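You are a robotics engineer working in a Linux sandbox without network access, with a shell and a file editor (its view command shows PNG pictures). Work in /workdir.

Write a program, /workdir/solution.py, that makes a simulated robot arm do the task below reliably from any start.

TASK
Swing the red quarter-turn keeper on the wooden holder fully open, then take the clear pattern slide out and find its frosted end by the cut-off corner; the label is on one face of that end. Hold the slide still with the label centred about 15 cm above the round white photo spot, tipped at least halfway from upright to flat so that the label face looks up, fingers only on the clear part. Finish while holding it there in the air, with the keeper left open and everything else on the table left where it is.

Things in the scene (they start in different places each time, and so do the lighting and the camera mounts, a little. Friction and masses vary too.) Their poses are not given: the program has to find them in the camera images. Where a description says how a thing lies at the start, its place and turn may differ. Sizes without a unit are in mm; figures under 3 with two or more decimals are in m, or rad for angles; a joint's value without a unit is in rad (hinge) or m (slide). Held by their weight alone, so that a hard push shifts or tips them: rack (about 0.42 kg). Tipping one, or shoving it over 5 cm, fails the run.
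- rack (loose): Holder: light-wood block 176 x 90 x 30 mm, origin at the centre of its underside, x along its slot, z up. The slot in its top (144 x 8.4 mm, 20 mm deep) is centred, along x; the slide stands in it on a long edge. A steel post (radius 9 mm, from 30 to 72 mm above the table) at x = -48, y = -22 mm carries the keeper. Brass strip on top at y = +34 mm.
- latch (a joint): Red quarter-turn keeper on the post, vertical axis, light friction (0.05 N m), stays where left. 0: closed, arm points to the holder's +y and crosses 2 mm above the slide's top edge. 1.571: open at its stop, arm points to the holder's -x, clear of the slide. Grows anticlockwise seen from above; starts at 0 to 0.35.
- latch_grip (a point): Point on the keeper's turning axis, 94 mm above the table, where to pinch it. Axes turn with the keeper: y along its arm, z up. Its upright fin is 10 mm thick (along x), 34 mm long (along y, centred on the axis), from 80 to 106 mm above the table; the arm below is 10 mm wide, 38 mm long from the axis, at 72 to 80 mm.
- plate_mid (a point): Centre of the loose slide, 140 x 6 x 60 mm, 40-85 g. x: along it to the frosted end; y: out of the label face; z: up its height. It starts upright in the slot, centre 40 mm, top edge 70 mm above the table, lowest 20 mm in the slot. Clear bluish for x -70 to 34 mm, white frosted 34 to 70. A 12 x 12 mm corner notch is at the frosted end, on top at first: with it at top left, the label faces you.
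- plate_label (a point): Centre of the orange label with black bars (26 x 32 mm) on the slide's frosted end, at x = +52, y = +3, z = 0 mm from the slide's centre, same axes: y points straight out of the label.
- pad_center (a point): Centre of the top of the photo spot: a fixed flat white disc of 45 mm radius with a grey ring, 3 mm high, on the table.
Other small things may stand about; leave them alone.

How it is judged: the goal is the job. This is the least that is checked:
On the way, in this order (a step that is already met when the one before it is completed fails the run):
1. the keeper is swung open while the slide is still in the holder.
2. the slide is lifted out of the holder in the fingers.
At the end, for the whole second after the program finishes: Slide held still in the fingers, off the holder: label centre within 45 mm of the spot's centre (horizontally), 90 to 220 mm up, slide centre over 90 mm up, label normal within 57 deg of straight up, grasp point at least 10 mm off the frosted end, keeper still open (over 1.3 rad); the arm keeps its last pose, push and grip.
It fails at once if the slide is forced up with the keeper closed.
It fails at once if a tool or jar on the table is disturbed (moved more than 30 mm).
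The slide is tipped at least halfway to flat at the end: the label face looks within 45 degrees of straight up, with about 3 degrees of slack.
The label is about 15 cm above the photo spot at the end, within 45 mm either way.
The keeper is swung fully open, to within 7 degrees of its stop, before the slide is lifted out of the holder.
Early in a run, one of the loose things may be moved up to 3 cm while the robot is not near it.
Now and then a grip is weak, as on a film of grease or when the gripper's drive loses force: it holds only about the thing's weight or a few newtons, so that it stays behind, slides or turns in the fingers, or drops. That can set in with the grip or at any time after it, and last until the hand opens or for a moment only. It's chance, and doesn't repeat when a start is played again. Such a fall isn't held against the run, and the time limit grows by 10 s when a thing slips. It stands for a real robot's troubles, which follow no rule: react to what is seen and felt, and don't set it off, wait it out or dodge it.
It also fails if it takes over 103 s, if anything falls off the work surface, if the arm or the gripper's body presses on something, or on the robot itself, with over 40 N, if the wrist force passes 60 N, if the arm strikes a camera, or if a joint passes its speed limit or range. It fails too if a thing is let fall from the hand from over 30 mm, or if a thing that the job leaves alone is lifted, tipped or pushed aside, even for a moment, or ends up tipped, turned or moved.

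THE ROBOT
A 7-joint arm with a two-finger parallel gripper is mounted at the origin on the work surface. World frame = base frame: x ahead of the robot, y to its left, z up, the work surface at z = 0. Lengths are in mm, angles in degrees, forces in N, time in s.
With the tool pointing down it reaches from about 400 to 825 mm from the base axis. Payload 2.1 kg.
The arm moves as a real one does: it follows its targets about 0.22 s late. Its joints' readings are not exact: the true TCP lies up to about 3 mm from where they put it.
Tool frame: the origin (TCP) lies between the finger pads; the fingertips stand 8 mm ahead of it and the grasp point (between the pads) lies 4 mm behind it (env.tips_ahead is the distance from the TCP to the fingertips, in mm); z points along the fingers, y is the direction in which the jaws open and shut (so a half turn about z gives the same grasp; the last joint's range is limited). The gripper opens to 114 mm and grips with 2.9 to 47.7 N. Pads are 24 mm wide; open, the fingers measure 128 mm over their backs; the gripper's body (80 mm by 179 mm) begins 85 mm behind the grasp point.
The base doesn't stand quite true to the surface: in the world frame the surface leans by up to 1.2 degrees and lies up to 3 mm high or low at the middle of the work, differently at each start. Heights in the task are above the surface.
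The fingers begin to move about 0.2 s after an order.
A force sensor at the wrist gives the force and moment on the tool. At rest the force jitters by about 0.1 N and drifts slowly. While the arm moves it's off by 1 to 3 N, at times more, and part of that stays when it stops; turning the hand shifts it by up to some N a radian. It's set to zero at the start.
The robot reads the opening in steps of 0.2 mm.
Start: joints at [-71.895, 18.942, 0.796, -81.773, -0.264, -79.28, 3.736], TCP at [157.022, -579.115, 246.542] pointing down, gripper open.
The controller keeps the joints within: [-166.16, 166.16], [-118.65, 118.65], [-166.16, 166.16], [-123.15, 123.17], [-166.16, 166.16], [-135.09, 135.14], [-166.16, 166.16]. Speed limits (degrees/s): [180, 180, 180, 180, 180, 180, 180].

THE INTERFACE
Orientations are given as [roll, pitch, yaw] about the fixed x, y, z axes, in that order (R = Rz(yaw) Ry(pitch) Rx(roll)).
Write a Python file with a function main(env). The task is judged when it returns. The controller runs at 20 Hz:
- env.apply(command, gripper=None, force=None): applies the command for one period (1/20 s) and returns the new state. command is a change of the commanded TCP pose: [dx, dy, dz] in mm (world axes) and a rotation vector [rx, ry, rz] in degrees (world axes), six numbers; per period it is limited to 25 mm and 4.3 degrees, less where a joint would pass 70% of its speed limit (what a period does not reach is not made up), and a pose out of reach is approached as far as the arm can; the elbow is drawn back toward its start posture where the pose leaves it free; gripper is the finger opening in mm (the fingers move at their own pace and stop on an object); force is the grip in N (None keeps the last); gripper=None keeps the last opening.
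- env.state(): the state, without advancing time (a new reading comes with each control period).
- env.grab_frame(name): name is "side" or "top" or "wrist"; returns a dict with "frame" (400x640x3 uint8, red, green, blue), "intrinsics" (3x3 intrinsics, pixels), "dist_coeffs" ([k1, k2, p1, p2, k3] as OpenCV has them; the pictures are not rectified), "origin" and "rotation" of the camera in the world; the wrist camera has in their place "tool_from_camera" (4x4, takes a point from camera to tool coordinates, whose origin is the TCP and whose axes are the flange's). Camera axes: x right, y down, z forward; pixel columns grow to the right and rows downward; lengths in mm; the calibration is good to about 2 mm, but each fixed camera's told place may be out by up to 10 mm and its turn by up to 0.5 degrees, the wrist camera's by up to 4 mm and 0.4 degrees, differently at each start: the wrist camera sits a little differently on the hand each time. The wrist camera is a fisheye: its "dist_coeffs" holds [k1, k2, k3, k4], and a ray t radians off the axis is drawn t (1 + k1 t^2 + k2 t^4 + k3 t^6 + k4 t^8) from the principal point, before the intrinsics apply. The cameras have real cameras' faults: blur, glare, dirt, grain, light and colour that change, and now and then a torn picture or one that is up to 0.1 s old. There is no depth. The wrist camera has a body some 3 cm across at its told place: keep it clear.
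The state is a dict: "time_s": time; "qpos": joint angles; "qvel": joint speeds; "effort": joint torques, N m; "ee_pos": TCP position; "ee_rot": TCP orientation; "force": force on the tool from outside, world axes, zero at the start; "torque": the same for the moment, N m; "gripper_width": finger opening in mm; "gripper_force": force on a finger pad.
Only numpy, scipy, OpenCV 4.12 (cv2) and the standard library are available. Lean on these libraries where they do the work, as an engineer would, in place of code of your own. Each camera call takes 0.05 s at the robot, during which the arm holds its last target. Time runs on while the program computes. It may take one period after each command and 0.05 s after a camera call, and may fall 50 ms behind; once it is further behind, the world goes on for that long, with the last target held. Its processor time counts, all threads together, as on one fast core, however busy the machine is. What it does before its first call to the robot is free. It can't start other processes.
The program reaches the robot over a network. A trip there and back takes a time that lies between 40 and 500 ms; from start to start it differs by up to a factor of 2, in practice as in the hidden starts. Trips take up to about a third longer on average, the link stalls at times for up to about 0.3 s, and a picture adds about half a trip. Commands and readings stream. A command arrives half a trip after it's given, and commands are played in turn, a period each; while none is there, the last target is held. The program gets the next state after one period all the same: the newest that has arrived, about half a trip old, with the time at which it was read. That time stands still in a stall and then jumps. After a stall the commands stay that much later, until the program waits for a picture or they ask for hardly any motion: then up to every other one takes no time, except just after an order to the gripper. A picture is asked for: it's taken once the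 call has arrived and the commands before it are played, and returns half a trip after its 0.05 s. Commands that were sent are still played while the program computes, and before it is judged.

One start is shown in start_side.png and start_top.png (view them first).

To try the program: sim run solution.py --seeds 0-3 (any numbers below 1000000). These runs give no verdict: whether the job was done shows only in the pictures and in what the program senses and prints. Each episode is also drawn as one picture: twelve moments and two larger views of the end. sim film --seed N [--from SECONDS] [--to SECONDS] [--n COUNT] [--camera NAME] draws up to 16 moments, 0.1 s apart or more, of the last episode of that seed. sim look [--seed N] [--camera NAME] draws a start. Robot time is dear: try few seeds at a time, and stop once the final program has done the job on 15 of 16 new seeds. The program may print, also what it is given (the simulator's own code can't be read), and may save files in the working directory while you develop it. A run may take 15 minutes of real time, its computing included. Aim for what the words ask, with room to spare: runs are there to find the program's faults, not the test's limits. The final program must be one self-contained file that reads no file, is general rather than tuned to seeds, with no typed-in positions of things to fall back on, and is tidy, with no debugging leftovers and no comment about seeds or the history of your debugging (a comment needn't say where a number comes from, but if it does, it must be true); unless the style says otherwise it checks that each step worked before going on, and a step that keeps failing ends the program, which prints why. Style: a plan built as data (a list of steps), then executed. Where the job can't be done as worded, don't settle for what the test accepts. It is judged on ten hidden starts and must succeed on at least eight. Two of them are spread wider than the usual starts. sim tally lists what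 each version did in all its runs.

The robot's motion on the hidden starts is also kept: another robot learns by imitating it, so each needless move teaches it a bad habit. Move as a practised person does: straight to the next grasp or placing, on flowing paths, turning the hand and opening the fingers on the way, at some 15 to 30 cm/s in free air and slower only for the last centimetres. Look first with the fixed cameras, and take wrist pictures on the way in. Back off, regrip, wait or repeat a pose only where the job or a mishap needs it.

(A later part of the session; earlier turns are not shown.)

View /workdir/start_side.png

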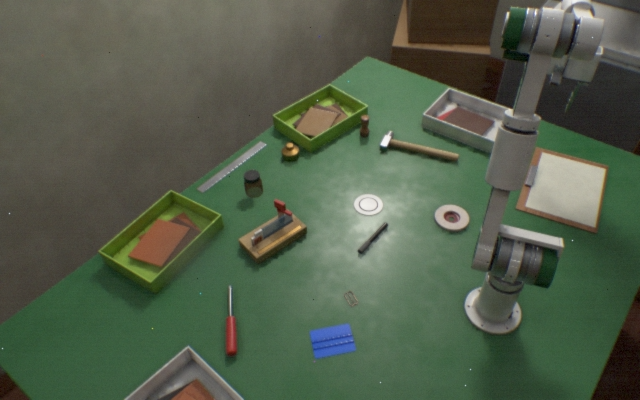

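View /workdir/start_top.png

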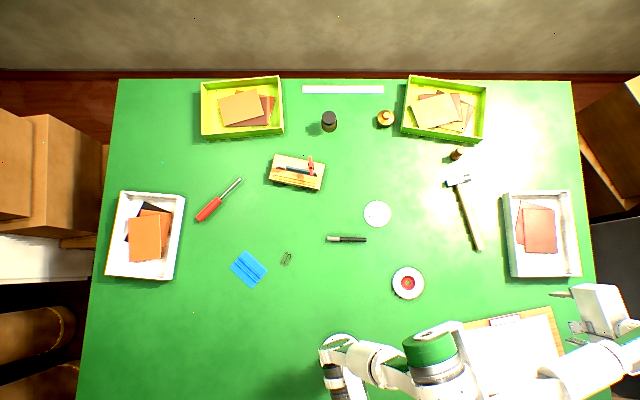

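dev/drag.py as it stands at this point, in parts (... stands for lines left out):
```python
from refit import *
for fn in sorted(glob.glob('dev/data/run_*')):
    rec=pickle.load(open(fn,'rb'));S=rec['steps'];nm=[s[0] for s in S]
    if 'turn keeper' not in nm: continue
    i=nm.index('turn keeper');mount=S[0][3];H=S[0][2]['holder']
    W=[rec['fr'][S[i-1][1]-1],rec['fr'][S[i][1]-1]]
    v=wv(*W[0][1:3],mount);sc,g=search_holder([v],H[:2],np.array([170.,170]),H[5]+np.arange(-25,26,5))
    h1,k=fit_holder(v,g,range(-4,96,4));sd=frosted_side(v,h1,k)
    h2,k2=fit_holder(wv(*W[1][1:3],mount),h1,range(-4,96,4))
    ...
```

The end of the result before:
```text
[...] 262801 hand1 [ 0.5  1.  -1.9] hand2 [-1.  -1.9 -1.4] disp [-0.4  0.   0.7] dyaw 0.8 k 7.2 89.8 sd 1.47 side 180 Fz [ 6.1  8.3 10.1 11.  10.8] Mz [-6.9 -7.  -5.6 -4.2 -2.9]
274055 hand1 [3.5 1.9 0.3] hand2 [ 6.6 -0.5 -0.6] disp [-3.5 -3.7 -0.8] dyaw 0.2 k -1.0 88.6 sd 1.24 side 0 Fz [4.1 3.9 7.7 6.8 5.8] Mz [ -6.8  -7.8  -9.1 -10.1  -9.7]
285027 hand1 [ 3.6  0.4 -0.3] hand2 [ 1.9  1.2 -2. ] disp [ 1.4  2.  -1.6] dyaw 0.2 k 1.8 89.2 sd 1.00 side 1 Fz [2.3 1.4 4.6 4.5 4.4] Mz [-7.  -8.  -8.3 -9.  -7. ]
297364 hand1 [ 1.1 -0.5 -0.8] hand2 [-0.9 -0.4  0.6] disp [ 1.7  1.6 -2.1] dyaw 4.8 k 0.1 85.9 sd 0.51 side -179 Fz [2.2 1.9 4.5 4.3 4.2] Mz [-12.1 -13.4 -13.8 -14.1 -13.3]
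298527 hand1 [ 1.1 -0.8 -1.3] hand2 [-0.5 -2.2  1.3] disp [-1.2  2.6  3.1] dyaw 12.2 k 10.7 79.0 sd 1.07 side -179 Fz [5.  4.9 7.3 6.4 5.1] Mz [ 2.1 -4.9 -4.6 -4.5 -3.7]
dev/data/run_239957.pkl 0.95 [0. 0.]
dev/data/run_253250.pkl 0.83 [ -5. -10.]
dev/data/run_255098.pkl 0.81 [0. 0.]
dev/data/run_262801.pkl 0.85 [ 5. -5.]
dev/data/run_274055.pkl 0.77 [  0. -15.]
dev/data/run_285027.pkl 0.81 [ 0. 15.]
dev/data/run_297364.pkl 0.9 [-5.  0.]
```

```bash
cd /workdir; python3 dev/tr.py 298527 6.3 9.1 | cut -c1-200; cat > dev/zoom.py <<'E'
from refit import *
rows=[]
for key in sys.argv[1:]:
    rec=pickle.load(open(f'dev/data/run_{key}.pkl','rb'));r=[];S=rec['steps'];nm=[s[0] for s in S]
    i=nm.index('turn keeper');mount=S[0][3];h=S[0][2]['holder']
    for j,(n,f,s,cur) in enumerate([rec['fr'][S[i-1][1]-1],rec['fr'][S[i][1]-1]]):
        v=wv(f,s,mount)
        if j==0: sc,h=search_holder([v],h[:2],np.array([170.,170]),h[5]+np.arange(-25,26,5))
        h,k=fit_holder(v,h,range(-4,96,4))
        c=np.clip(v.project(place(frame(h),[[-20,0,30]]))[0].astype(int),[160,130],[480,270]);o=c-[160,130]
        im=cv2.resize((255*(f['frame'][o[1]:o[1]+260,o[0]:o[0]+320,::-1]/255)**.7).astype('u1'),None,fx=2.5,fy=2.5,interpolation=cv2.INTER_CUBIC)
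        for T,b in((frame(h),BLOCK_TOP),(keeper_frame(h,k),FIN),(keeper_frame(h,k),KEEPER_ARM),(frame(h),((-70,-3,69),(58,3,70)))):
            for p in silhouette(v,T,b,3)[1]: cv2.circle(im,tuple(np.rint((p-o+.5)*2.5-.5).astype(int)),1,(255,0,0),-1)
        r.append(im)
    rows.append(np.hstack(r))
cv2.imwrite('pics/a.png',np.vstack(rows))
E
python3 dev/zoom.py 274055 298527 255098
```

View /workdir/pics/a.png

```text
pinch keep 6.33 None [ 454.8 -184.4   94.5] [ 454.8 -184.5   95.6] -31.3 [-0.2 -0.3 -0.2] [ 2.4 -0.6  1. ] w29.1 f0.0
pinch keep 6.38 None [ 454.8 -184.4   94.5] [ 454.7 -184.5   95.1] -31.3 [-0.2 -0.5 -0.1] [ 1.6 -1.   0.8] w23.7 f0.0
pinch keep 6.43 None [ 454.8 -184.4   94.5] [ 454.5 -184.4   94.8] -31.3 [-0.3 -0.5  0.2] [1.  0.2 0.1] w17.4 f0.0
pinch keep 6.48 None [ 454.8 -184.4   94.5] [ 454.  -184.9   94.5] -31.1 [-0.8 -1.3  0.7] [-22.4  15.    1.3] w10.9 f0.7
pinch keep 6.55 None [ 454.8 -184.4   94.5] [ 454.  -185.    94.5] -31.0 [0.  0.5 4.2] [20.5 -6.5  6.9] w10.0 f12.0
pinch keep 6.59 None [ 454.8 -184.4   94.5] [ 454.  -185.    94.5] -31.0 [-0.2 -0.7  4.6] [-9.   2.6  3.1] w10.0 f12.0
pinch keep 6.63 None [ 454.8 -184.4   94.5] [ 454.  -185.    94.5] -31.0 [-0.1 -1.3  4.3] [-14.    4.1   2.6] w10.0 f12.0
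turn keepe 6.69 None [ 454.8 -184.4   94.5] [ 454.  -185.    94.5] -31.1 [-0.1 -1.   4.4] [-10.4   4.7   6.5] w10.0 f12.0
turn keepe 6.72 None [ 454.8 -184.4   94.5] [ 454.  -185.    94.5] -31.1 [-0.1 -0.7  4.5] [-3.6  3.2  7.2] w10.0 f12.0
turn keepe 6.79 None [ 454.8 -184.4   94.5] [ 454.  -185.    94.5] -31.2 [-0.2 -0.8  4.2] [-9.5  6.   6.9] w10.0 f12.0
turn keepe 6.84 None [ 454.8 -184.4   94.5] [ 454.  -185.    94.5] -31.2 [-0.6 -0.7  4.6] [-8.4 10.9  5.6] w10.0 f12.0
turn keepe 6.88 None [ 454.8 -184.4   94.5] [ 454.  -185.    94.5] -31.3 [-0.6 -0.5  4.7] [-4.1 14.3  6.7] w10.0 f12.0
turn keepe 6.94 None [ 454.8 -184.4   94.5] [ 454.  -185.    94.5] -31.3 [-0.7 -0.5  5. ] [-3.6 18.   5.7] w10.0 f12.0
turn keepe 6.99 None [ 454.8 -184.4   94.5] [ 454.  -185.    94.5] -31.3 [-1.1 -0.5  5.1] [-4.7 20.5  5.7] w10.0 f12.0
turn keepe 7.03 None [ 454.8 -184.4   94.5] [ 454.  -185.    94.5] -31.3 [-1.2 -0.3  5.1] [-2.8 22.8  6.7] w10.0 f12.0
turn keepe 7.10 None [ 454.8 -184.4   94.5] [ 454.  -185.    94.5] -31.3 [-1.3 -0.4  5.1] [-6.  24.8  5.6] w10.0 f12.0
turn keepe 7.14 None [ 454.8 -184.4   94.5] [ 454.  -185.    94.5] -31.3 [-1.  -0.8  5.1] [-5.7 25.5  4.8] w10.0 f12.0
turn keepe 7.19 None [ 454.8 -184.4   94.5] [ 454.  -185.    94.5] -31.3 [-1.2 -0.6  5.1] [-5.4 25.5  3.9] w10.0 f12.0
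turn keepe 7.22 None [ 454.8 -184.4   94.5] [ 454.  -185.    94.5] -31.3 [-1.2 -0.6  4.9] [-5.5 24.6  2. ] w10.0 f12.0
turn keepe 7.29 None [ 454.8 -184.4   94.5] [ 454.  -185.    94.5] -31.3 [-1.2 -0.7  5.3] [-4.6 24.4  2.1] w10.0 f12.0
turn keepe 7.34 None [ 454.8 -184.4   94.5] [ 454.  -185.    94.5] -30.6 [-1.1 -0.4  5.3] [-2.8 22.8 -5.3] w10.0 f12.0
turn keepe 7.38 None [ 454.8 -184.4   94.5] [ 454.  -185.1   94.5] -29.5 [-1.1 -0.3  5.2] [-3.  22.  -5.1] w10.0 f12.0
turn keepe 7.43 None [ 454.8 -184.4   94.5] [ 453.9 -185.1   94.5] -27.8 [-1.3 -0.9  4.7] [-3.5 22.3 -3.7] w10.0 f12.0
turn keepe 7.48 None [ 454.8 -184.4   94.5] [ 453.9 -185.2   94.5] -25.6 [-1.2 -0.2  5.5] [ 2.5 27.3 -4.6] w10.0 f12.0
turn keepe 7.53 None [ 454.8 -184.4   94.5] [ 453.9 -185.3   94.5] -23.0 [-2.   0.1  7.3] [11.6 34.  -4.3] w10.0 f12.0
turn keepe 7.58 None [ 454.8 -184.4   94.5] [ 453.8 -185.4   94.5] -20.7 [-2.9  0.1  7.1] [17.9 46.4 -4.9] w10.0 f12.0
turn keepe 7.64 None [ 454.8 -184.4   94.5] [ 453.8 -185.6   94.4] -16.6 [-2.6  0.2  8.5] [27.  52.4 -4.8] w10.0 f12.0
turn keepe 7.70 None [ 454.8 -184.4   94.5] [ 454.3 -186.    94.4] -12.9 [-1.8 -0.4  8.2] [21.1 40.6 -4.3] w10.0 f12.0
turn keepe 7.74 None [ 454.8 -184.4   94.5] [ 454.4 -186.1   94.5] -10.2 [-2.2 -0.6  8.2] [23.5 45.4 -3.9] w10.0 f12.0
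turn keepe 7.78 None [ 454.8 -184.4   94.5] [ 454.7 -186.3   94.5] -7.5 [-1.6  0.1  6.3] [24.5 33.7 -5. ] w10.0 f12.0
turn keepe 7.84 None [ 454.8 -184.4   94.5] [ 454.9 -186.6   94.5] -3.6 [-1.3 -0.7  6.4] [17.3 31.2 -5.1] w10.0 f12.0
turn keepe 7.88 None [ 454.8 -184.4   94.5] [ 454.9 -186.7   94.5] -1.4 [-1.8 -0.6  6.3] [20.8 30.3 -4.6] w10.0 f12.0
turn keepe 7.93 None [ 454.8 -184.4   94.5] [ 454.9 -186.8   94.5] 2.5 [-1.3 -1.   6.2] [23.7 25.8 -4.5] w10.0 f12.0
turn keepe 7.97 None [ 454.8 -184.4   94.5] [ 454.9 -187.    94.5] 5.3 [-1.5 -1.4  5.8] [22.2 25.  -5.1] w10.0 f12.0
turn keepe 8.04 None [ 454.8 -184.4   94.5] [ 454.9 -187.2   94.5] 9.8 [-1.  -1.   5.4] [22.8 20.3 -4.4] w10.0 f12.0
turn keepe 8.10 None [ 454.8 -184.4   94.5] [ 455.  -187.3   94.5] 13.8 [-0.9 -0.3  5.6] [18.5 16.2 -4.7] w10.0 f12.0
turn keepe 8.14 None [ 454.8 -184.4   94.5] [ 455.  -187.4   94.5] 16.6 [-0.8 -0.1  5.1] [16.2 16.1 -4.8] w10.0 f12.0
turn keepe 8.19 None [ 454.8 -184.4   94.5] [ 455.1 -187.6   94.5] 20.0 [-1.3 -0.5  5.3] [16.7 13.4 -4.5] w10.0 f12.0
turn keepe 8.23 None [ 454.8 -184.4   94.5] [ 455.2 -187.5   94.5] 22.8 [-0.9 -0.7  5.4] [16.8 10.  -5.2] w10.0 f12.0
turn keepe 8.27 None [ 454.8 -184.4   94.5] [ 455.3 -187.5   94.5] 25.1 [-0.2 -0.5  5. ] [19.8  8.6 -3. ] w10.0 f12.0
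turn keepe 8.34 52.0 [ 454.8 -184.4   94.5] [ 455.4 -187.3   94.5] 30.1 [ 0.  -0.7  5.4] [25.3  7.4 -4.1] w10.0 f12.0
turn keepe 8.39 None [ 454.8 -184.4   94.5] [ 455.5 -187.2   94.5] 33.5 [-0.4 -0.3  5.1] [27.6  7.  -3.7] w10.0 f12.0
turn keepe 8.42 None [ 454.8 -184.4   94.5] [ 455.5 -187.1   94.5] 35.1 [-0.6 -0.7  5.3] [27.5  7.4 -3.5] w10.0 f12.0
turn keepe 8.49 None [ 454.8 -184.4   94.5] [ 455.6 -186.9   94.5] 39.7 [ 0.6 -1.   5.1] [29.3  8.2 -3.7] w10.0 f12.0
turn keepe 8.54 None [ 454.8 -184.4   94.5] [ 455.7 -186.8   94.4] 42.2 [ 0.  -1.   4.9] [27.8  9.2 -4.6] w10.0 f12.0
turn keepe 8.59 None [ 454.8 -184.4   94.5] [ 455.8 -186.6   94.4] 44.1 [ 0.  -0.8  5.9] [26.8 11.  -2.8] w10.0 f12.0
turn keepe 8.64 None [ 454.8 -184.4   94.5] [ 455.8 -186.5   94.4] 45.6 [-0.3 -0.7  6. ] [28.1  9.8 -3.5] w10.0 f12.0
turn keepe 8.69 None [ 454.8 -184.4   94.5] [ 455.9 -186.4   94.5] 46.7 [ 0.1 -0.7  5.4] [28.3  9.  -3.7] w10.0 f12.0
turn keepe 8.73 None [ 454.8 -184.4   94.5] [ 455.8 -186.3   94.5] 47.3 [ 0.4 -0.9  4.8] [26.4  6.8 -3.3] w10.0 f12.0
```

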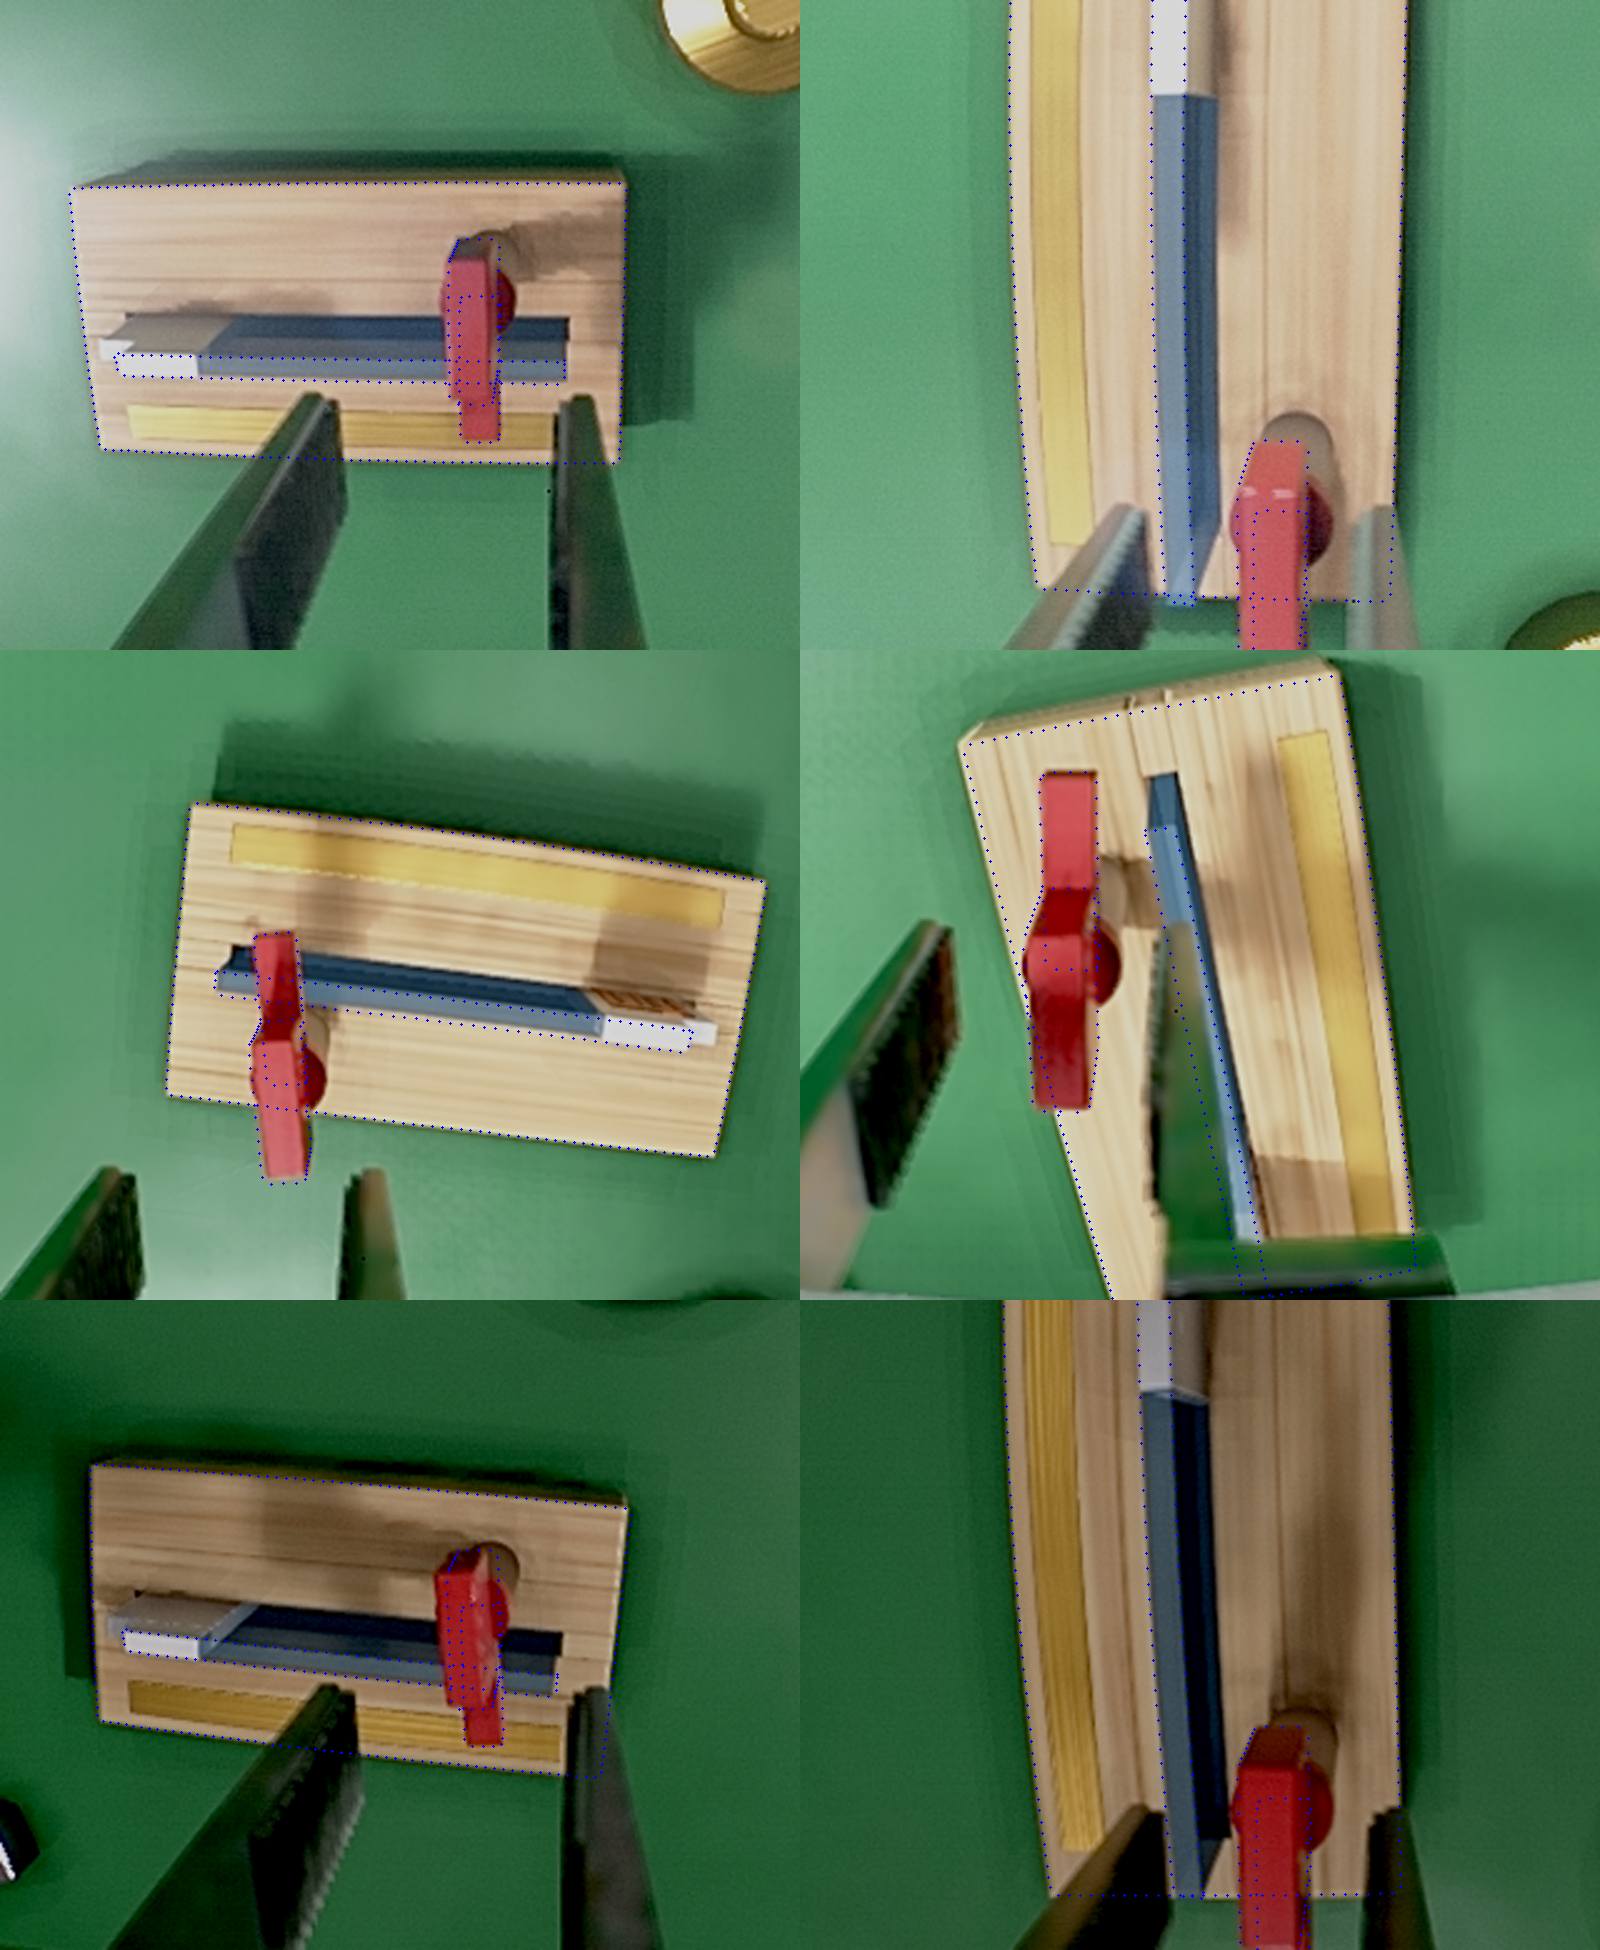

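```bash
cd /workdir; python3 - <<'E'
s=open('solution.py').read()
def rep(a,b,n=1):
    global s
    assert s.count(a)>=1,a
    s=s.replace(a,b,n)
def between(a,b,new):
    global s
    i=s.index(a);j=s.index(b,i) if b else len(s)
    s=s[:i]+new+s[j:]

rep("SPOT_RADIUS = 45.0\n","""SPOT_RADIUS = 45.0
# The slide seen flat on: x toward the frosted end, z out of the face that is seen.
CLEAR_PART = ((-70, -30, -3), (34, 30, 3))
FROSTED_PART = ((34, -30, -3), (70, 30, 3))
LABEL_PATCH = ((39, -16, 3), (65, 16, 3))
""")
rep("# The table in front","""# Points on the gripper's body, the wrist camera and the wrist, in tool axes.
HAND_POINTS = np.array([(x, y, z) for x in (-40, 40) for y in (-90, -30, 30, 90) for z in (-89, -150)]
                       + [(97, 21, -160), (60, 0, -330), (-60, 0, -330), (0, 80, -330), (0, -80, -330)], float)

# The table in front""")
between("PINCH_FORCE, GRIP","class StepFailed",'''PINCH_FORCE, GRIP_FORCE = 7.0, 25.0
SHOW_HEIGHT = 156.0
MAX_FAILURES = 4


''')
rep('''    """A step did not have its effect."""
''','''    """A step did not have its effect."""


class SlideLost(StepFailed):
    """The slide is not in the fingers, and has to be found again."""
''')
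rep('''def keeper_frame(''','''def euler(T):
    """The pose of a hand frame, with its roll near 180."""
    roll, pitch, yaw = Rotation.from_matrix(T[:3, :3]).as_euler("xyz", degrees=True)
    return np.r_[T[:3, 3], roll % 360, pitch, yaw]


def keeper_frame(''')
rep('''    def mix(self''','''    def blueness(self):
        return np.minimum(self.ratio(2, 1) + 0.5 * self.ratio(2, 0), 0.3)

    def mix(self''')
rep('''def correlate(''','''def outside(box, angle, half, step=MAP_STEP):
    """On a grid, how far each point lies outside the box's footprint turned by the angle."""
    gx, gy = grid(half, step)
    c, s = np.cos(np.radians(angle)), np.sin(np.radians(angle))
    x, y = c * gx + s * gy, c * gy - s * gx
    return np.max([box[0][0] - x, x - box[1][0], box[0][1] - y, y - box[1][1]], 0)


def correlate(''')
rep("    gx, gy = grid(130)\n","")
between("            outside = np.maximum(abs","        post = ","""            off = outside(BLOCK, yaw, 130)
            blocks[yaw % 180] = np.mean([correlate(w, off < 2, off < 26) for w in wood], 0)
""")
rep("(score, xy averaged over the views that show it well)","(score, its xy in each view, their weighted mean)")
rep("    return score, np.average(places, axis=0, weights=np.maximum(scores, 0.01) ** 4)\n",'''    ranges = np.array([np.linalg.norm(view.T[:3, 3] - [*places[0], 0]) for view in views])
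    return score, places, np.average(places, axis=0, weights=np.maximum(scores, 0.01) ** 4 / ranges ** 2)


def search_slide(view, plane, half, angles):
    """Best match of a bluish pane with a pale end in the given plane: (score, its frame)."""
    step = 4.0
    blue = view.flatten(view.blueness(), plane, half, step)
    pale = view.flatten(np.sqrt(view.rgb[..., 0] / 255), plane, half, step)
    found = []
    for angle in angles:
        clear, frosted = outside(CLEAR_PART, angle, 96, step), outside(FROSTED_PART, angle, 96, step)
        score = correlate(blue, clear < 0, clear < 16) + 0.6 * correlate(pale, frosted < 0, frosted < 14)
        score, xy = peak(score, 0, half, step)
        found.append((score, plane @ frame([*xy, 0, 0, 0, angle])))
    return max(found, key=lambda f: f[0])


def shows_label(view, pane):
    """Whether the frosted end's face toward the camera is more orange in its middle than at its sides."""
    orange = view.ratio(0, 2)
    (x0, y0, z), (x1, y1, _) = LABEL_PATCH
    middle = [(x, y, z) for x in np.linspace(x0 + 3, x1 - 3, 8) for y in np.linspace(y0 + 3, y1 - 3, 8)]
    sides = [(x, y, z) for x in np.linspace(x0, x1 - 10, 6) for y in (y0 - 7, y1 + 7)]
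    middle, sides = (np.median(sample(orange, view.project(place(pane, p)))) for p in (middle, sides))
    return middle - sides > 0.1
''')
between("def fit_holder","def frosted_side",'''def fit_outlines(x, prior, spread, outlines):
    """Least-squares step that lays model points on the edges found for them.

    An outline is (view, frame as a function of x, points, edges, normals). Returns the new x
    and, for each outline, which of its points now agree with the picture.
    """
    outlines = [outline for outline in outlines if len(outline[2])]
    if not outlines:
        raise StepFailed("the thing is out of the wrist camera's view")

    def errors(x):
        return [((view.project(place(at(x), points)) - edges) * normals).sum(1)
                for view, at, points, edges, normals in outlines]

    def misfit(x):
        e = np.concatenate(errors(x))
        return np.r_[0.3 * e / (1 + 2 * e * e) ** 0.3, (x[:6] - prior) / spread]

    x = least_squares(misfit, x, ftol=1e-3, max_nfev=10).x
    return x, [np.abs(e) < 1.5 for e in errors(x)]


def observe(view, feature, at, traced, keep, reach):
    """The outline for fit_outlines() from the traced points that are kept and not behind the hand."""
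    _, pixels, normals = traced
    keep = keep & is_clear(view.hidden, pixels + 3 * normals) & is_clear(view.hidden, pixels - 3 * normals)
    points, pixels, normals = (part[keep] for part in traced)
    edges = find_edges(feature, pixels, normals, reach) if len(points) else pixels
    return view, at, points, edges, normals


def fit_holder(view, holder):
    """Refine the holder's pose and the keeper's angle on their outlines in a wrist picture."""
    red, green = view.rgb[::4, ::4, 0], view.rgb[::4, ::4, 1]
    table = np.quantile(red / (green + 1), 0.3)
    off_table = view.mix([1, -table, 0])
    redness = np.maximum(view.mix([1, -1.1, 0]), 0)
    spread = np.array([30, 30, 4, 0.5, 0.5, 20])

    def keeper(x):
        return keeper_frame(x, x[6])

    def outline(x, part, reach):
        at, feature, spacing = (frame, off_table, 4) if part is BLOCK_TOP else (keeper, redness, 1.2)
        traced = points, pixels, normals = silhouette(view, at(x), part, spacing)
        mask = view.hidden
        for other in (FIN, KEEPER_ARM, KEEPER_HUB):
            if other is not part:
                mask = view.cover(mask, keeper(x), other)
        keep = is_clear(mask, pixels + 3 * normals)
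        if part is BLOCK_TOP:
            # Only top edges that stand against the table: a shaded side face has no reliable border.
            keep &= ((view.project(place(at(x), points * [1, 1, 0])) - pixels) * normals).sum(1) < 1.5
        return observe(view, feature, at, traced, keep, reach)

    x = np.r_[holder, 45.0]
    for reach in (16, 6):
        x, _ = fit_outlines(x, holder, spread, [outline(x, BLOCK_TOP, reach)])
    spine = [(0, y, FIN[1][2]) for y in range(-15, 16, 3)] + [(0, y, KEEPER_ARM[1][2]) for y in range(18, 37, 2)]
    x[6] = max(range(-2, 94, 4), key=lambda a: sample(redness, view.project(place(keeper_frame(x, a), spine))).mean())
    for reach in (11, 5, 3):
        x, agree = fit_outlines(x, holder, spread, [outline(x, part, reach) for part in (BLOCK_TOP, FIN, KEEPER_ARM)])
    if len(agree) < 2 or agree[0].mean() < 0.6 or np.concatenate(agree[1:]).mean() < 0.5:
        raise StepFailed("the holder's outline does not fit the wrist picture")
    return x[:6], x[6]


def fit_lying_slide(views, pane):
    """Refine the frame of a slide that lies about flat on its outline in wrist pictures."""
    features = [{CLEAR_PART: view.blueness(), FROSTED_PART: view.rgb[..., 0]} for view in views]

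    def at(x):
        return pane @ frame(x)

    x = np.zeros(6)
    for reach in (16, 9, 5, 3):
        outlines = []
        for view, feature in zip(views, features):
            for part in feature:
                traced = silhouette(view, at(x), part, 2.5)
                outlines.append(observe(view, feature[part], at, traced, np.abs(traced[0][:, 0] - 34) > 1, reach))
        x, agree = fit_outlines(x, np.zeros(6), np.array([30, 30, 15, 8, 8, 20]), outlines)
    if np.concatenate(agree).mean() < 0.45:
        raise StepFailed("the slide's outline does not fit the wrist picture")
    return at(x)


def stands_in_slot(view, holder):
    """Whether the slide's bluish top edge is seen over the slot, with bare wood on both sides."""
    def share_blue(y, z):
        pixels = view.project(place(frame(holder), [(x, y, z) for x in range(-28, 30, 2)]))
        pixels = pixels[is_clear(view.hidden, pixels)]
        return np.mean(sample(view.blueness(), pixels) > 0) if len(pixels) else 0.0

    return share_blue(0, 62) > 0.7 and max(share_blue(30, 30), share_blue(-30, 30)) < 0.3


''')
rep('''    """Along each normal, the place where the feature falls most steeply, and how steeply."""''','''    """Along each normal, the place where the feature falls most steeply."""''')
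rep("    return pixels + offset[:, None] * normals, b\n","    return pixels + offset[:, None] * normals\n")
rep("edges, _ = find_edges(darkness","edges = find_edges(darkness")
rep('''    """+1 if the slide's white, notched end lies toward the holder's +x, else -1."""''','''    """+1 if the slide's white, notched end lies toward the holder's +x, -1 if toward its -x."""''')
rep("    return plus - minus\n",'''    if abs(plus - minus) < 0.15:
        raise StepFailed("the slide's frosted end cannot be told from its clear end")
    return np.sign(plus - minus)
''')
between("        for i in range(1, len(path)):","    @staticmethod",'''        for i in range(1, len(path)):
            self.send(path[i], orders.get(i))
            try:
                watch()
            except StepFailed:
                for share in (0.75, 0.5, 0.25):
                    self.send(self.target + share * (path[i] - path[i - 1]))
                raise

''')
rep("watch=None):","watch=lambda: None):")
between("    def grip(self","    def wrist_view",'''    def grip(self, force):
        """Close the fingers until they press on something or meet; returns the opening."""
        self.hold(0.4, 0.0, force)
        pressed = set()
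        for _ in range(50):
            self.hold(PERIOD)
            if self.state["gripper_force"] > 1 or self.width() < 1.5:
                pressed.add(self.state["time_s"])
            if len(pressed) == 3:
                break
        return self.width()

    def touch_down(self, depth):
        """Creep down until the fingertips meet something, at most by depth, and stand just clear."""
        self.hold(0.6)
        resting = self.state["force"][2]
        for _ in range(round(depth / 0.15)):
            self.send(self.target - [0, 0, 0.15, 0, 0, 0])
            if self.state["force"][2] > resting + 2.5:
                self.move([Leg(np.r_[self.target[:2], self.pose()[2] + 0.3, self.target[3:]], SLOW)])
                return

    def fixed_view(self, name):
        shot = self.env.grab_frame(name)
        self.state = self.env.state()
        return View(shot, frame(np.r_[shot["origin"], shot["rotation"]]))

''')
between("class Job:",None,'''class Job:
    """What is known about the scene, and the steps that act on it."""

    def __init__(self, env):
        self.robot = Robot(env)
        self.holder = None       # pose of the holder
        self.keeper = 10.0       # the keeper's angle; the middle of its start range until it is seen
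        self.open_yaw = None     # the hand's yaw when it has swung the keeper open, roughly
        self.frosted = None      # +1 or -1: the holder's x direction in which the frosted end lies
        self.spot = None         # xy of the photo spot
        self.spot_seen = None    # the same as each fixed camera has it
        self.lying = None        # (frame, label up?) of the slide once it has fallen, else None
        self.in_hand = None      # the slide's frame in tool axes
        self.label_goal = None   # where the label is to be held
        self.last_held = None    # where the hand was when it last felt the slide

    # ---- the keeper

    def survey(self):
        robot = self.robot
        views = [robot.fixed_view(name) for name in FIXED_CAMERAS]
        score, self.holder = search_holder(views, WORK_CENTRE, WORK_HALF, range(0, 360, 15))
        if score < 0.6:
            raise StepFailed("the fixed cameras do not show the holder")
        score, self.spot_seen, self.spot = search_spot(views, WORK_CENTRE, WORK_HALF)
        if score < 0.6:
            raise StepFailed("the fixed cameras do not show the photo spot")
        if robot.mount is None:
            robot.mount = calibrate_wrist(robot.env.grab_frame("wrist"), robot.width())
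        # Of the two ways to pinch the fin, take the one that keeps the last joint nearer mid range.
        easy = bearing(self.holder) + 20
        self.open_yaw = easy + wrap(2 * (self.holder[5] - easy)) / 2

    def over_holder(self, point, turn=0.0):
        """The hand pointing down at a point of the holder, its jaws across the slot if not turned."""
        yaw = self.holder[5] + 180 * round((self.open_yaw - self.holder[5]) / 180)
        return hand_down(place(frame(self.holder), point), yaw + turn)

    def over_keeper(self, height, angle):
        """The hand on the keeper's axis, its jaws square to the fin at the given keeper angle."""
        return self.over_holder([*POST, height], angle - 90)

    def look_at_keeper(self):
        robot = self.robot
        legs = [Leg(self.over_keeper(LOOK_HEIGHT, self.keeper), FAST, 40.0)]
        if robot.target[2] < FIN[1][2] + 20:
            robot.hold(0.3, 40.0)
            legs.insert(0, Leg(robot.target + [0, 0, 50, 0, 0, 0], 150.0))
        robot.move(legs)
        view = robot.wrist_view()
        score, guess = search_holder([view], self.holder[:2], np.array([190.0, 190.0]), range(0, 360, 6))
        if score < 0.7:
            raise StepFailed("the wrist camera does not show the holder")
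        self.holder, self.keeper = fit_holder(view, guess)
        self.frosted = frosted_side(view, self.holder, self.keeper)

    def pinch_keeper(self):
        robot = self.robot
        legs = [Leg(self.over_keeper(PINCH_HEIGHT, self.keeper), SLOW, 32.0)]
        if robot.target[2] > PINCH_HEIGHT + 30:
            legs.insert(0, Leg(self.over_keeper(PINCH_HEIGHT + 30, self.keeper), 150.0))
        robot.move(legs)
        width = robot.grip(PINCH_FORCE)
        if not 8 < width < 14:
            raise StepFailed(f"the fingers closed to {width:.1f} mm, not on the keeper's fin")

    def turn_keeper(self):
        robot = self.robot
        robot.move([Leg(self.over_keeper(PINCH_HEIGHT, 92.0), SLOW)])
        robot.hold(0.15)
        robot.hold(0.2, 52.0)
        try:
            self.holder, self.keeper = fit_holder(robot.wrist_view(), self.holder)
        except StepFailed:
            self.keeper = 90.0
            self.look_at_keeper()
        if self.keeper < 86:
            raise StepFailed(f"the keeper stands at {self.keeper:.0f} degrees, short of its stop")

    # ---- the slide

    def grip_slide(self):
        thickness, slide = self.reach_lying_slide() if self.lying else self.reach_into_holder()
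        width = self.robot.grip(GRIP_FORCE)
        self.last_held = self.robot.target
        if abs(width - thickness) > 1.5 + 0.05 * thickness:
            raise SlideLost(f"the fingers closed to {width:.1f} mm, not on the slide")
        self.in_hand = np.linalg.inv(frame(self.robot.target)) @ slide

    def reach_into_holder(self):
        """Straddle the middle of the standing slide; returns its thickness and its frame."""
        robot = self.robot
        above, down = (self.over_holder([2, 0, z]) for z in (88, GRIP_HEIGHT))
        if np.linalg.norm(robot.target[:2] - down[:2]) > 5 or robot.target[2] > above[2]:
            robot.move([Leg(above, 150.0), Leg(down, SLOW + 20, 24.0)])
        else:
            robot.hold(0.5, 24.0)
            robot.move([Leg(down, SLOW)])
        return 6.0, frame(self.holder) @ frame([0, 0, SLIDE_HEIGHT, 0, 0, 90 - 90 * self.frosted])

    def reach_lying_slide(self):
        """Straddle the fallen slide's long edges; returns its width and its frame.

        If its label is underneath, the hand comes in at a slant, so that it can turn the slide over.
        """
        robot = self.robot
        pane, label_up = self.lying
        goals, costs = [], []
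        slants = (0,) if label_up else (-45, 45)
        for x, slant, flip in itertools.product((-40, -20, 0, 10), slants, (0, 180)):
            tips_below = 8 * np.cos(np.radians(slant)) + 12 * abs(np.sin(np.radians(slant)))
            hand = pane @ frame([x, 0, tips_below, 0, slant, 0]) @ frame([0, 0, 0, 180, 0, flip])
            pose = euler(hand)
            for turns in (-360, 0, 360):
                goals.append(np.r_[pose[:5], robot.target[5] + wrap(pose[5] - robot.target[5]) + turns])
                # Fingers that point at the frosted end leave the hand above the label when it is shown.
                costs.append(abs(x + 10) + (150 if slant > 0 else 0) + self.crowding(hand, 40))
        goals = np.array(goals)
        down = goals[np.argmin(costs + joint_costs(robot.state["qpos"], robot.target, goals))]
        robot.move([Leg(down + [0, 0, 105, 0, 0, 0], 200.0, 76.0), Leg(down + [0, 0, 20, 0, 0, 0], 150.0),
                    Leg(down, 40.0)])
        robot.touch_down(7.0)
        return 60.0, pane @ frame([0, 0, 0, 90 if label_up else -90, 0, 0])

    def crowding(self, hand, floor):
        """Penalty for a hand frame whose bulky parts come near the keeper or below the floor height."""
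        points = place(hand, HAND_POINTS)
        fin = place(frame(self.holder), [*POST, 90])
        near = max(75 - np.linalg.norm(points - fin, axis=1).min(), 0)
        return 10 * (near + max(floor + self.holder[2] - points[:, 2].min(), 0))

    def show_pose(self, start):
        """The pose that shows the label over the spot and is easiest for the arm to reach."""
        normal = self.in_hand[:3, 1] * [1, -1, -1]
        off_up = np.degrees(np.arccos(np.clip(normal[2], -1, 1)))
        tilt = max(off_up - (24 if off_up < 110 else 36), 0)
        axis = np.cross(normal, [0, 0, 1])[:2]
        roll, pitch = [180, 0] + tilt * axis / max(np.linalg.norm(axis), 1e-6)
        label = place(self.in_hand, LABEL)
        goals, labels, costs = [], [], []
        for yaw, extra in itertools.product(start[5] + np.arange(-180, 181, 10), (0, 22)):
            goal = np.r_[0, 0, 0, roll, pitch, yaw]
            labels.append(np.r_[self.spot, self.holder[2] + SHOW_HEIGHT + extra])
            goal[:3] = labels[-1] - place(frame(goal), label)
            goals.append(goal)
            costs.append(5 * extra + self.crowding(frame(goal), 95))
        best = np.argmin(costs + joint_costs(self.robot.state["qpos"], start, np.array(goals)))
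        self.label_goal = labels[best]
        return goals[best]

    def feel_slide(self):
        if self.robot.width() < (50.0 if self.lying else 3.5):
            raise SlideLost("the slide slipped out of the fingers")
        self.last_held = self.robot.pose()

    def carry_slide(self):
        robot = self.robot
        start = robot.target
        free = start + [0, 0, 24, 0, 0, 0]
        high = np.r_[start[:2], self.holder[2] + CARRY_HEIGHT, start[3:]]

        def watch():
            self.feel_slide()
            if robot.state["gripper_force"] < 0.3 * GRIP_FORCE and robot.target[2] < start[2] + 25:
                raise StepFailed("the grip went slack before the slide was lifted")

        try:
            robot.move([Leg(free, SLOW + 20), Leg(high, 200.0), Leg(self.show_pose(high), 240.0)], watch)
        except SlideLost:
            raise
        except StepFailed:
            robot.hold(PERIOD, None, 3.0)
            robot.move([Leg(start, SLOW + 20)])
            if self.lying:
                raise SlideLost("the grip went slack before the slide was lifted")
            raise

    def label_offset(self):
        """How far the fixed cameras see the label from its goal, or None if neither shows it."""
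        robot = self.robot
        robot.hold(0.3)
        views = [robot.fixed_view(name) for name in FIXED_CAMERAS]
        self.feel_slide()
        plane = frame(robot.pose()) @ self.in_hand @ frame([0, 0, 0, -90, 0, 0])
        for view, spot in zip(views, self.spot_seen):
            score, pane = search_slide(view, plane, np.array([112.0, 112.0]), range(-100, 101, 10))
            if score > 0.75 and shows_label(view, pane):
                return place(pane, [LABEL[0], 0, LABEL[1]]) - np.r_[spot, self.label_goal[2]]
        return None

    def check_label(self):
        offset = self.label_offset()
        if offset is None:
            print("Neither fixed camera shows the label clearly; going by the grip and the arm's pose.")
        elif np.linalg.norm(offset) > 25:
            self.in_hand = frame([*frame(self.robot.target)[:3, :3].T @ offset, 0, 0, 0]) @ self.in_hand
            self.robot.move([Leg(self.robot.target - np.r_[offset, 0, 0, 0], 120.0)], self.feel_slide)
            raise StepFailed(f"the label was {np.linalg.norm(offset):.0f} mm from its place")
        self.robot.state = self.robot.env.state()
        self.feel_slide()

    def find_slide(self):
        """Look for a lost slide: first in its slot, then on the table."""
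        robot = self.robot
        if robot.target[2] < self.holder[2] + 130:
            robot.hold(0.4, robot.width() + 16)
            robot.move([Leg(np.r_[robot.target[:2], self.holder[2] + LOOK_HEIGHT, robot.target[3:]], 200.0)])
        where = self.last_held[:2]
        by_holder = not self.lying and np.linalg.norm(where - self.holder[:2]) < 40
        look = self.over_holder([2, 0, LOOK_HEIGHT]) if by_holder else hand_down([*where, 210], robot.target[5])
        robot.move([Leg(look, 200.0, 76.0)])
        view = robot.wrist_view()
        if by_holder:
            try:
                self.holder, self.keeper = fit_holder(view, self.holder)
            except StepFailed:
                pass  # A slide that lies across the holder hides its outline.
            if stands_in_slot(view, self.holder):
                return
        table = self.holder[2] + 3
        score, pane = search_slide(view, frame([*where, table, 0, 0, 0]), np.array([280.0, 280.0]), range(0, 360, 10))
        if score < 1.0:
            plane = frame([*WORK_CENTRE, table, 0, 0, 0])
            score, pane = max([(score, pane)] + [search_slide(robot.fixed_view(name), plane, WORK_HALF, range(0, 360, 15))
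                                                 for name in FIXED_CAMERAS], key=lambda f: f[0])
        if score < 0.75:
            raise StepFailed("the slide is not to be seen")
        # A close look, with the slide ahead of the fingers so that they hide none of it.
        yaw = robot.target[5] + wrap(4 * (bearing(pane[:2, 0]) - robot.target[5])) / 4
        look = hand_down([*pane[:2, 3], table + 150], yaw)
        look[:3] = place(frame(look), [-25, 0, 0])
        self.last_held = look
        robot.move([Leg(look, 200.0)])
        view = robot.wrist_view()
        _, pane = search_slide(view, pane, np.array([128.0, 128.0]), [*range(-24, 25, 4), *range(156, 205, 4)])
        pane = fit_lying_slide([view], pane)
        self.lying = pane, shows_label(view, pane)


# A step that fails sends the run back to retry_from; a lost slide sends it to "find slide",
# which is otherwise passed over.
Step = namedtuple("Step", "name action retry_from routine", defaults=(True,))

PLAN = [
    Step("survey", Job.survey, "survey"),
    Step("look at keeper", Job.look_at_keeper, "look at keeper"),
    Step("pinch keeper", Job.pinch_keeper, "look at keeper"),
    Step("turn keeper", Job.turn_keeper, "pinch keeper"),
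    Step("find slide", Job.find_slide, "find slide", routine=False),
    Step("grip slide", Job.grip_slide, "find slide"),
    Step("carry slide", Job.carry_slide, "grip slide"),
    Step("check label", Job.check_label, "check label"),
]


def main(env):
    job = Job(env)
    names = [step.name for step in PLAN]
    failures = Counter()
    index = 0
    while index < len(PLAN):
        step = PLAN[index]
        try:
            step.action(job)
        except StepFailed as why:
            failures[step.name] += 1
            if failures[step.name] >= MAX_FAILURES:
                print(f"Stopped: '{step.name}' keeps failing: {why}.")
                return
            retry = "find slide" if isinstance(why, SlideLost) else step.retry_from
            print(f"'{step.name}' failed: {why}. Going on with '{retry}'.")
            index = names.index(retry)
        else:
            index = next((i for i in range(index + 1, len(PLAN)) if PLAN[i].routine), len(PLAN))
    print("Done: the keeper is open and the label is held face up over the photo spot.")
''')
rep("MAP_STEP = 5.0\n",'MAP_STEP = 5.0\nFIXED_CAMERAS = ("top", "side")\n')
open('solution.py','w').write(s)
E
sed -i 's/,range(-4,96,4))/)/g' dev/*.py; sed -i 's/H\[5\]+np.arange(-25,26,5)/range(0,360,6)/; s/h\[5\]+np.arange(-25,26,5)/range(0,360,6)/' dev/*.py
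python3 dev/drag.py | cut -c1-130
cat > dev/lab.py <<'E'
from refit import *
ims=[]
for fn in sorted(glob.glob('dev/data/run_*')):
    rec=pickle.load(open(fn,'rb'));J=rec['steps'][-1][2]
    W=[x for x in rec['fr'] if x[0]!='wrist' and x[3]=='check label'][-2:]
    if not W: continue
    mk=lambda f:View(f,frame(np.r_[f['origin'],f['rotation']]))
    _,seen,spot=search_spot([mk(x[1]) for x in rec['fr'][:2]],WORK_CENTRE,WORK_HALF)
    out=[]
    for (n,f,s,c),sp in zip(W,seen):
        v=mk(f);plane=frame(np.r_[s['ee_pos'],s['ee_rot']])@J['in_hand']@frame([0,0,0,-90,0,0]);t=time.process_time()
        sc,pane=search_slide(v,plane,np.array([112.,112]),range(-100,101,10));D=np.linalg.inv(plane)@pane
        out+=[n,'%.2f'%sc,shows_label(v,pane),D[:2,3],round(bearing(D[:2,0])),place(pane,[52,0,3])-np.r_[sp,place(plane,[52,0,3])[2]]]
        im=v.flatten(f['frame'][...,::-1].copy(),plane,(112,112),1.)
        cv2.polylines(im,[np.int32(place(D,[(-70,-30,0),(70,-30,0),(70,30,0),(-70,30,0)])[:,:2]+112)],True,(0,0,255));ims.append(im)
    print(fn[13:19],*out,'%.2f'%(time.process_time()-t))
while len(ims)%8: ims.append(ims[0]*0)
cv2.imwrite('pics/a.png',np.vstack([np.hstack(ims[i:i+8]) for i in range(0,len(ims),8)]))
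E
python3 dev/lab.py
```

View /workdir/pics/a.png

```text
227167 hand1 [ 0.4 -1.9  0.7] hand2 [-1.3  1.1 -1.4] disp [ 5.6  1.1 -2.1] dyaw 1.3 k 4.5 89.8 sd 1.00 side 179 Fz [3.5 3.  4.  6.
239957 hand1 [ 1.1  0.7 -0.8] hand2 [-2.7 -1.8 -0.5] disp [-4.3  1.1  0.5] dyaw 1.1 k 13.2 89.8 sd 1.00 side -180 Fz [3.  4.  7.  
253250 hand1 [-0.8 -0.5  0.1] hand2 [-0.7 -1.5 -0.7] disp [-1.2  0.4 -0.7] dyaw 0.5 k 8.1 90.0 sd 1.00 side -179 Fz [2.2 2.3 5.5 5
255098 hand1 [5.3 1.5 0.3] hand2 [ 4.5  0.7 -0.2] disp [-1.7 -5.9 -0.4] dyaw 3.0 k 5.6 86.9 sd 1.00 side -2 Fz [6.2 6.3 8.5 9.1 7.
258847 hand1 [-0.6  0.1 -0.3] hand2 [-1.7 -2.2 -0.2] disp [-2.4  1.7  0.3] dyaw 1.4 k 9.2 89.8 sd 1.00 side 180 Fz [4.1 4.9 6.6 6.
262801 hand1 [ 0.5  1.  -1.9] hand2 [-1.  -1.9 -1.4] disp [-0.4  0.   0.7] dyaw 0.8 k 7.2 89.8 sd 1.00 side 180 Fz [ 6.1  8.3 10.1
274055 hand1 [3.5 1.9 0.3] hand2 [ 6.6 -0.6 -0.6] disp [-3.5 -3.7 -0.8] dyaw 0.2 k -1.0 88.6 sd 1.00 side 0 Fz [4.1 3.9 7.7 6.8 5.
285027 hand1 [ 3.7  0.4 -0.4] hand2 [ 1.9  1.3 -2. ] disp [ 1.3  2.  -1.6] dyaw 0.2 k 1.8 89.2 sd 1.00 side 1 Fz [2.3 1.4 4.6 4.5 
297364 hand1 [ 1.1 -0.5 -0.7] hand2 [-0.9 -0.4  0.6] disp [ 1.7  1.6 -2. ] dyaw 4.8 k 0.0 85.9 sd 1.00 side -179 Fz [2.2 1.9 4.5 4
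298527 hand1 [ 1.1 -0.8 -1.2] hand2 [ 0.4 -2.4  0.3] disp [-1.4  1.6  2.1] dyaw 12.2 k 10.7 78.0 sd 1.00 side -180 Fz [5.  4.9 7.3
239957 top 1.17 True [ 4. -4.] 0 [6.5 2.7 2. ] side 0.87 True [-16.  16.] 10 [ 17.2 -11.5 -12.4] 0.09
253250 top 1.17 True [-8. -0.] 0 [10.8  9.6  0. ] side 0.76 False [ 96. 112.] 0 [-110.5  -92.1  -57.5] 0.08
255098 top 1.13 True [-0.  4.] 0 [-0.4  4.5 -2. ] side 1.34 True [4. 4.] 0 [-3.   2.8 -2. ] 0.12
262801 top 1.16 True [ -4. -16.] 0 [-5.2  6.   7.8] side 0.98 False [  4. -12.] 0 [-9.5 13.5  6.1] 0.09
274055 top 1.04 True [-12.  -8.] 0 [ 3.9 14.8  4. ] side 0.68 False [-0. 96.] 20 [-40.1 -99.8 -56.8] 0.09
285027 top 1.16 True [ 4. -4.] 0 [-1.2 -7.4  2. ] side 1.39 True [-4. -8.] 0 [ 2.  -4.3  4. ] 0.10
297364 top 1.12 True [0. 4.] 0 [ 3.9 -3.4 -2. ] side 0.57 False [-88. -32.] -50 [112.   37.4  36.8] 0.10
```

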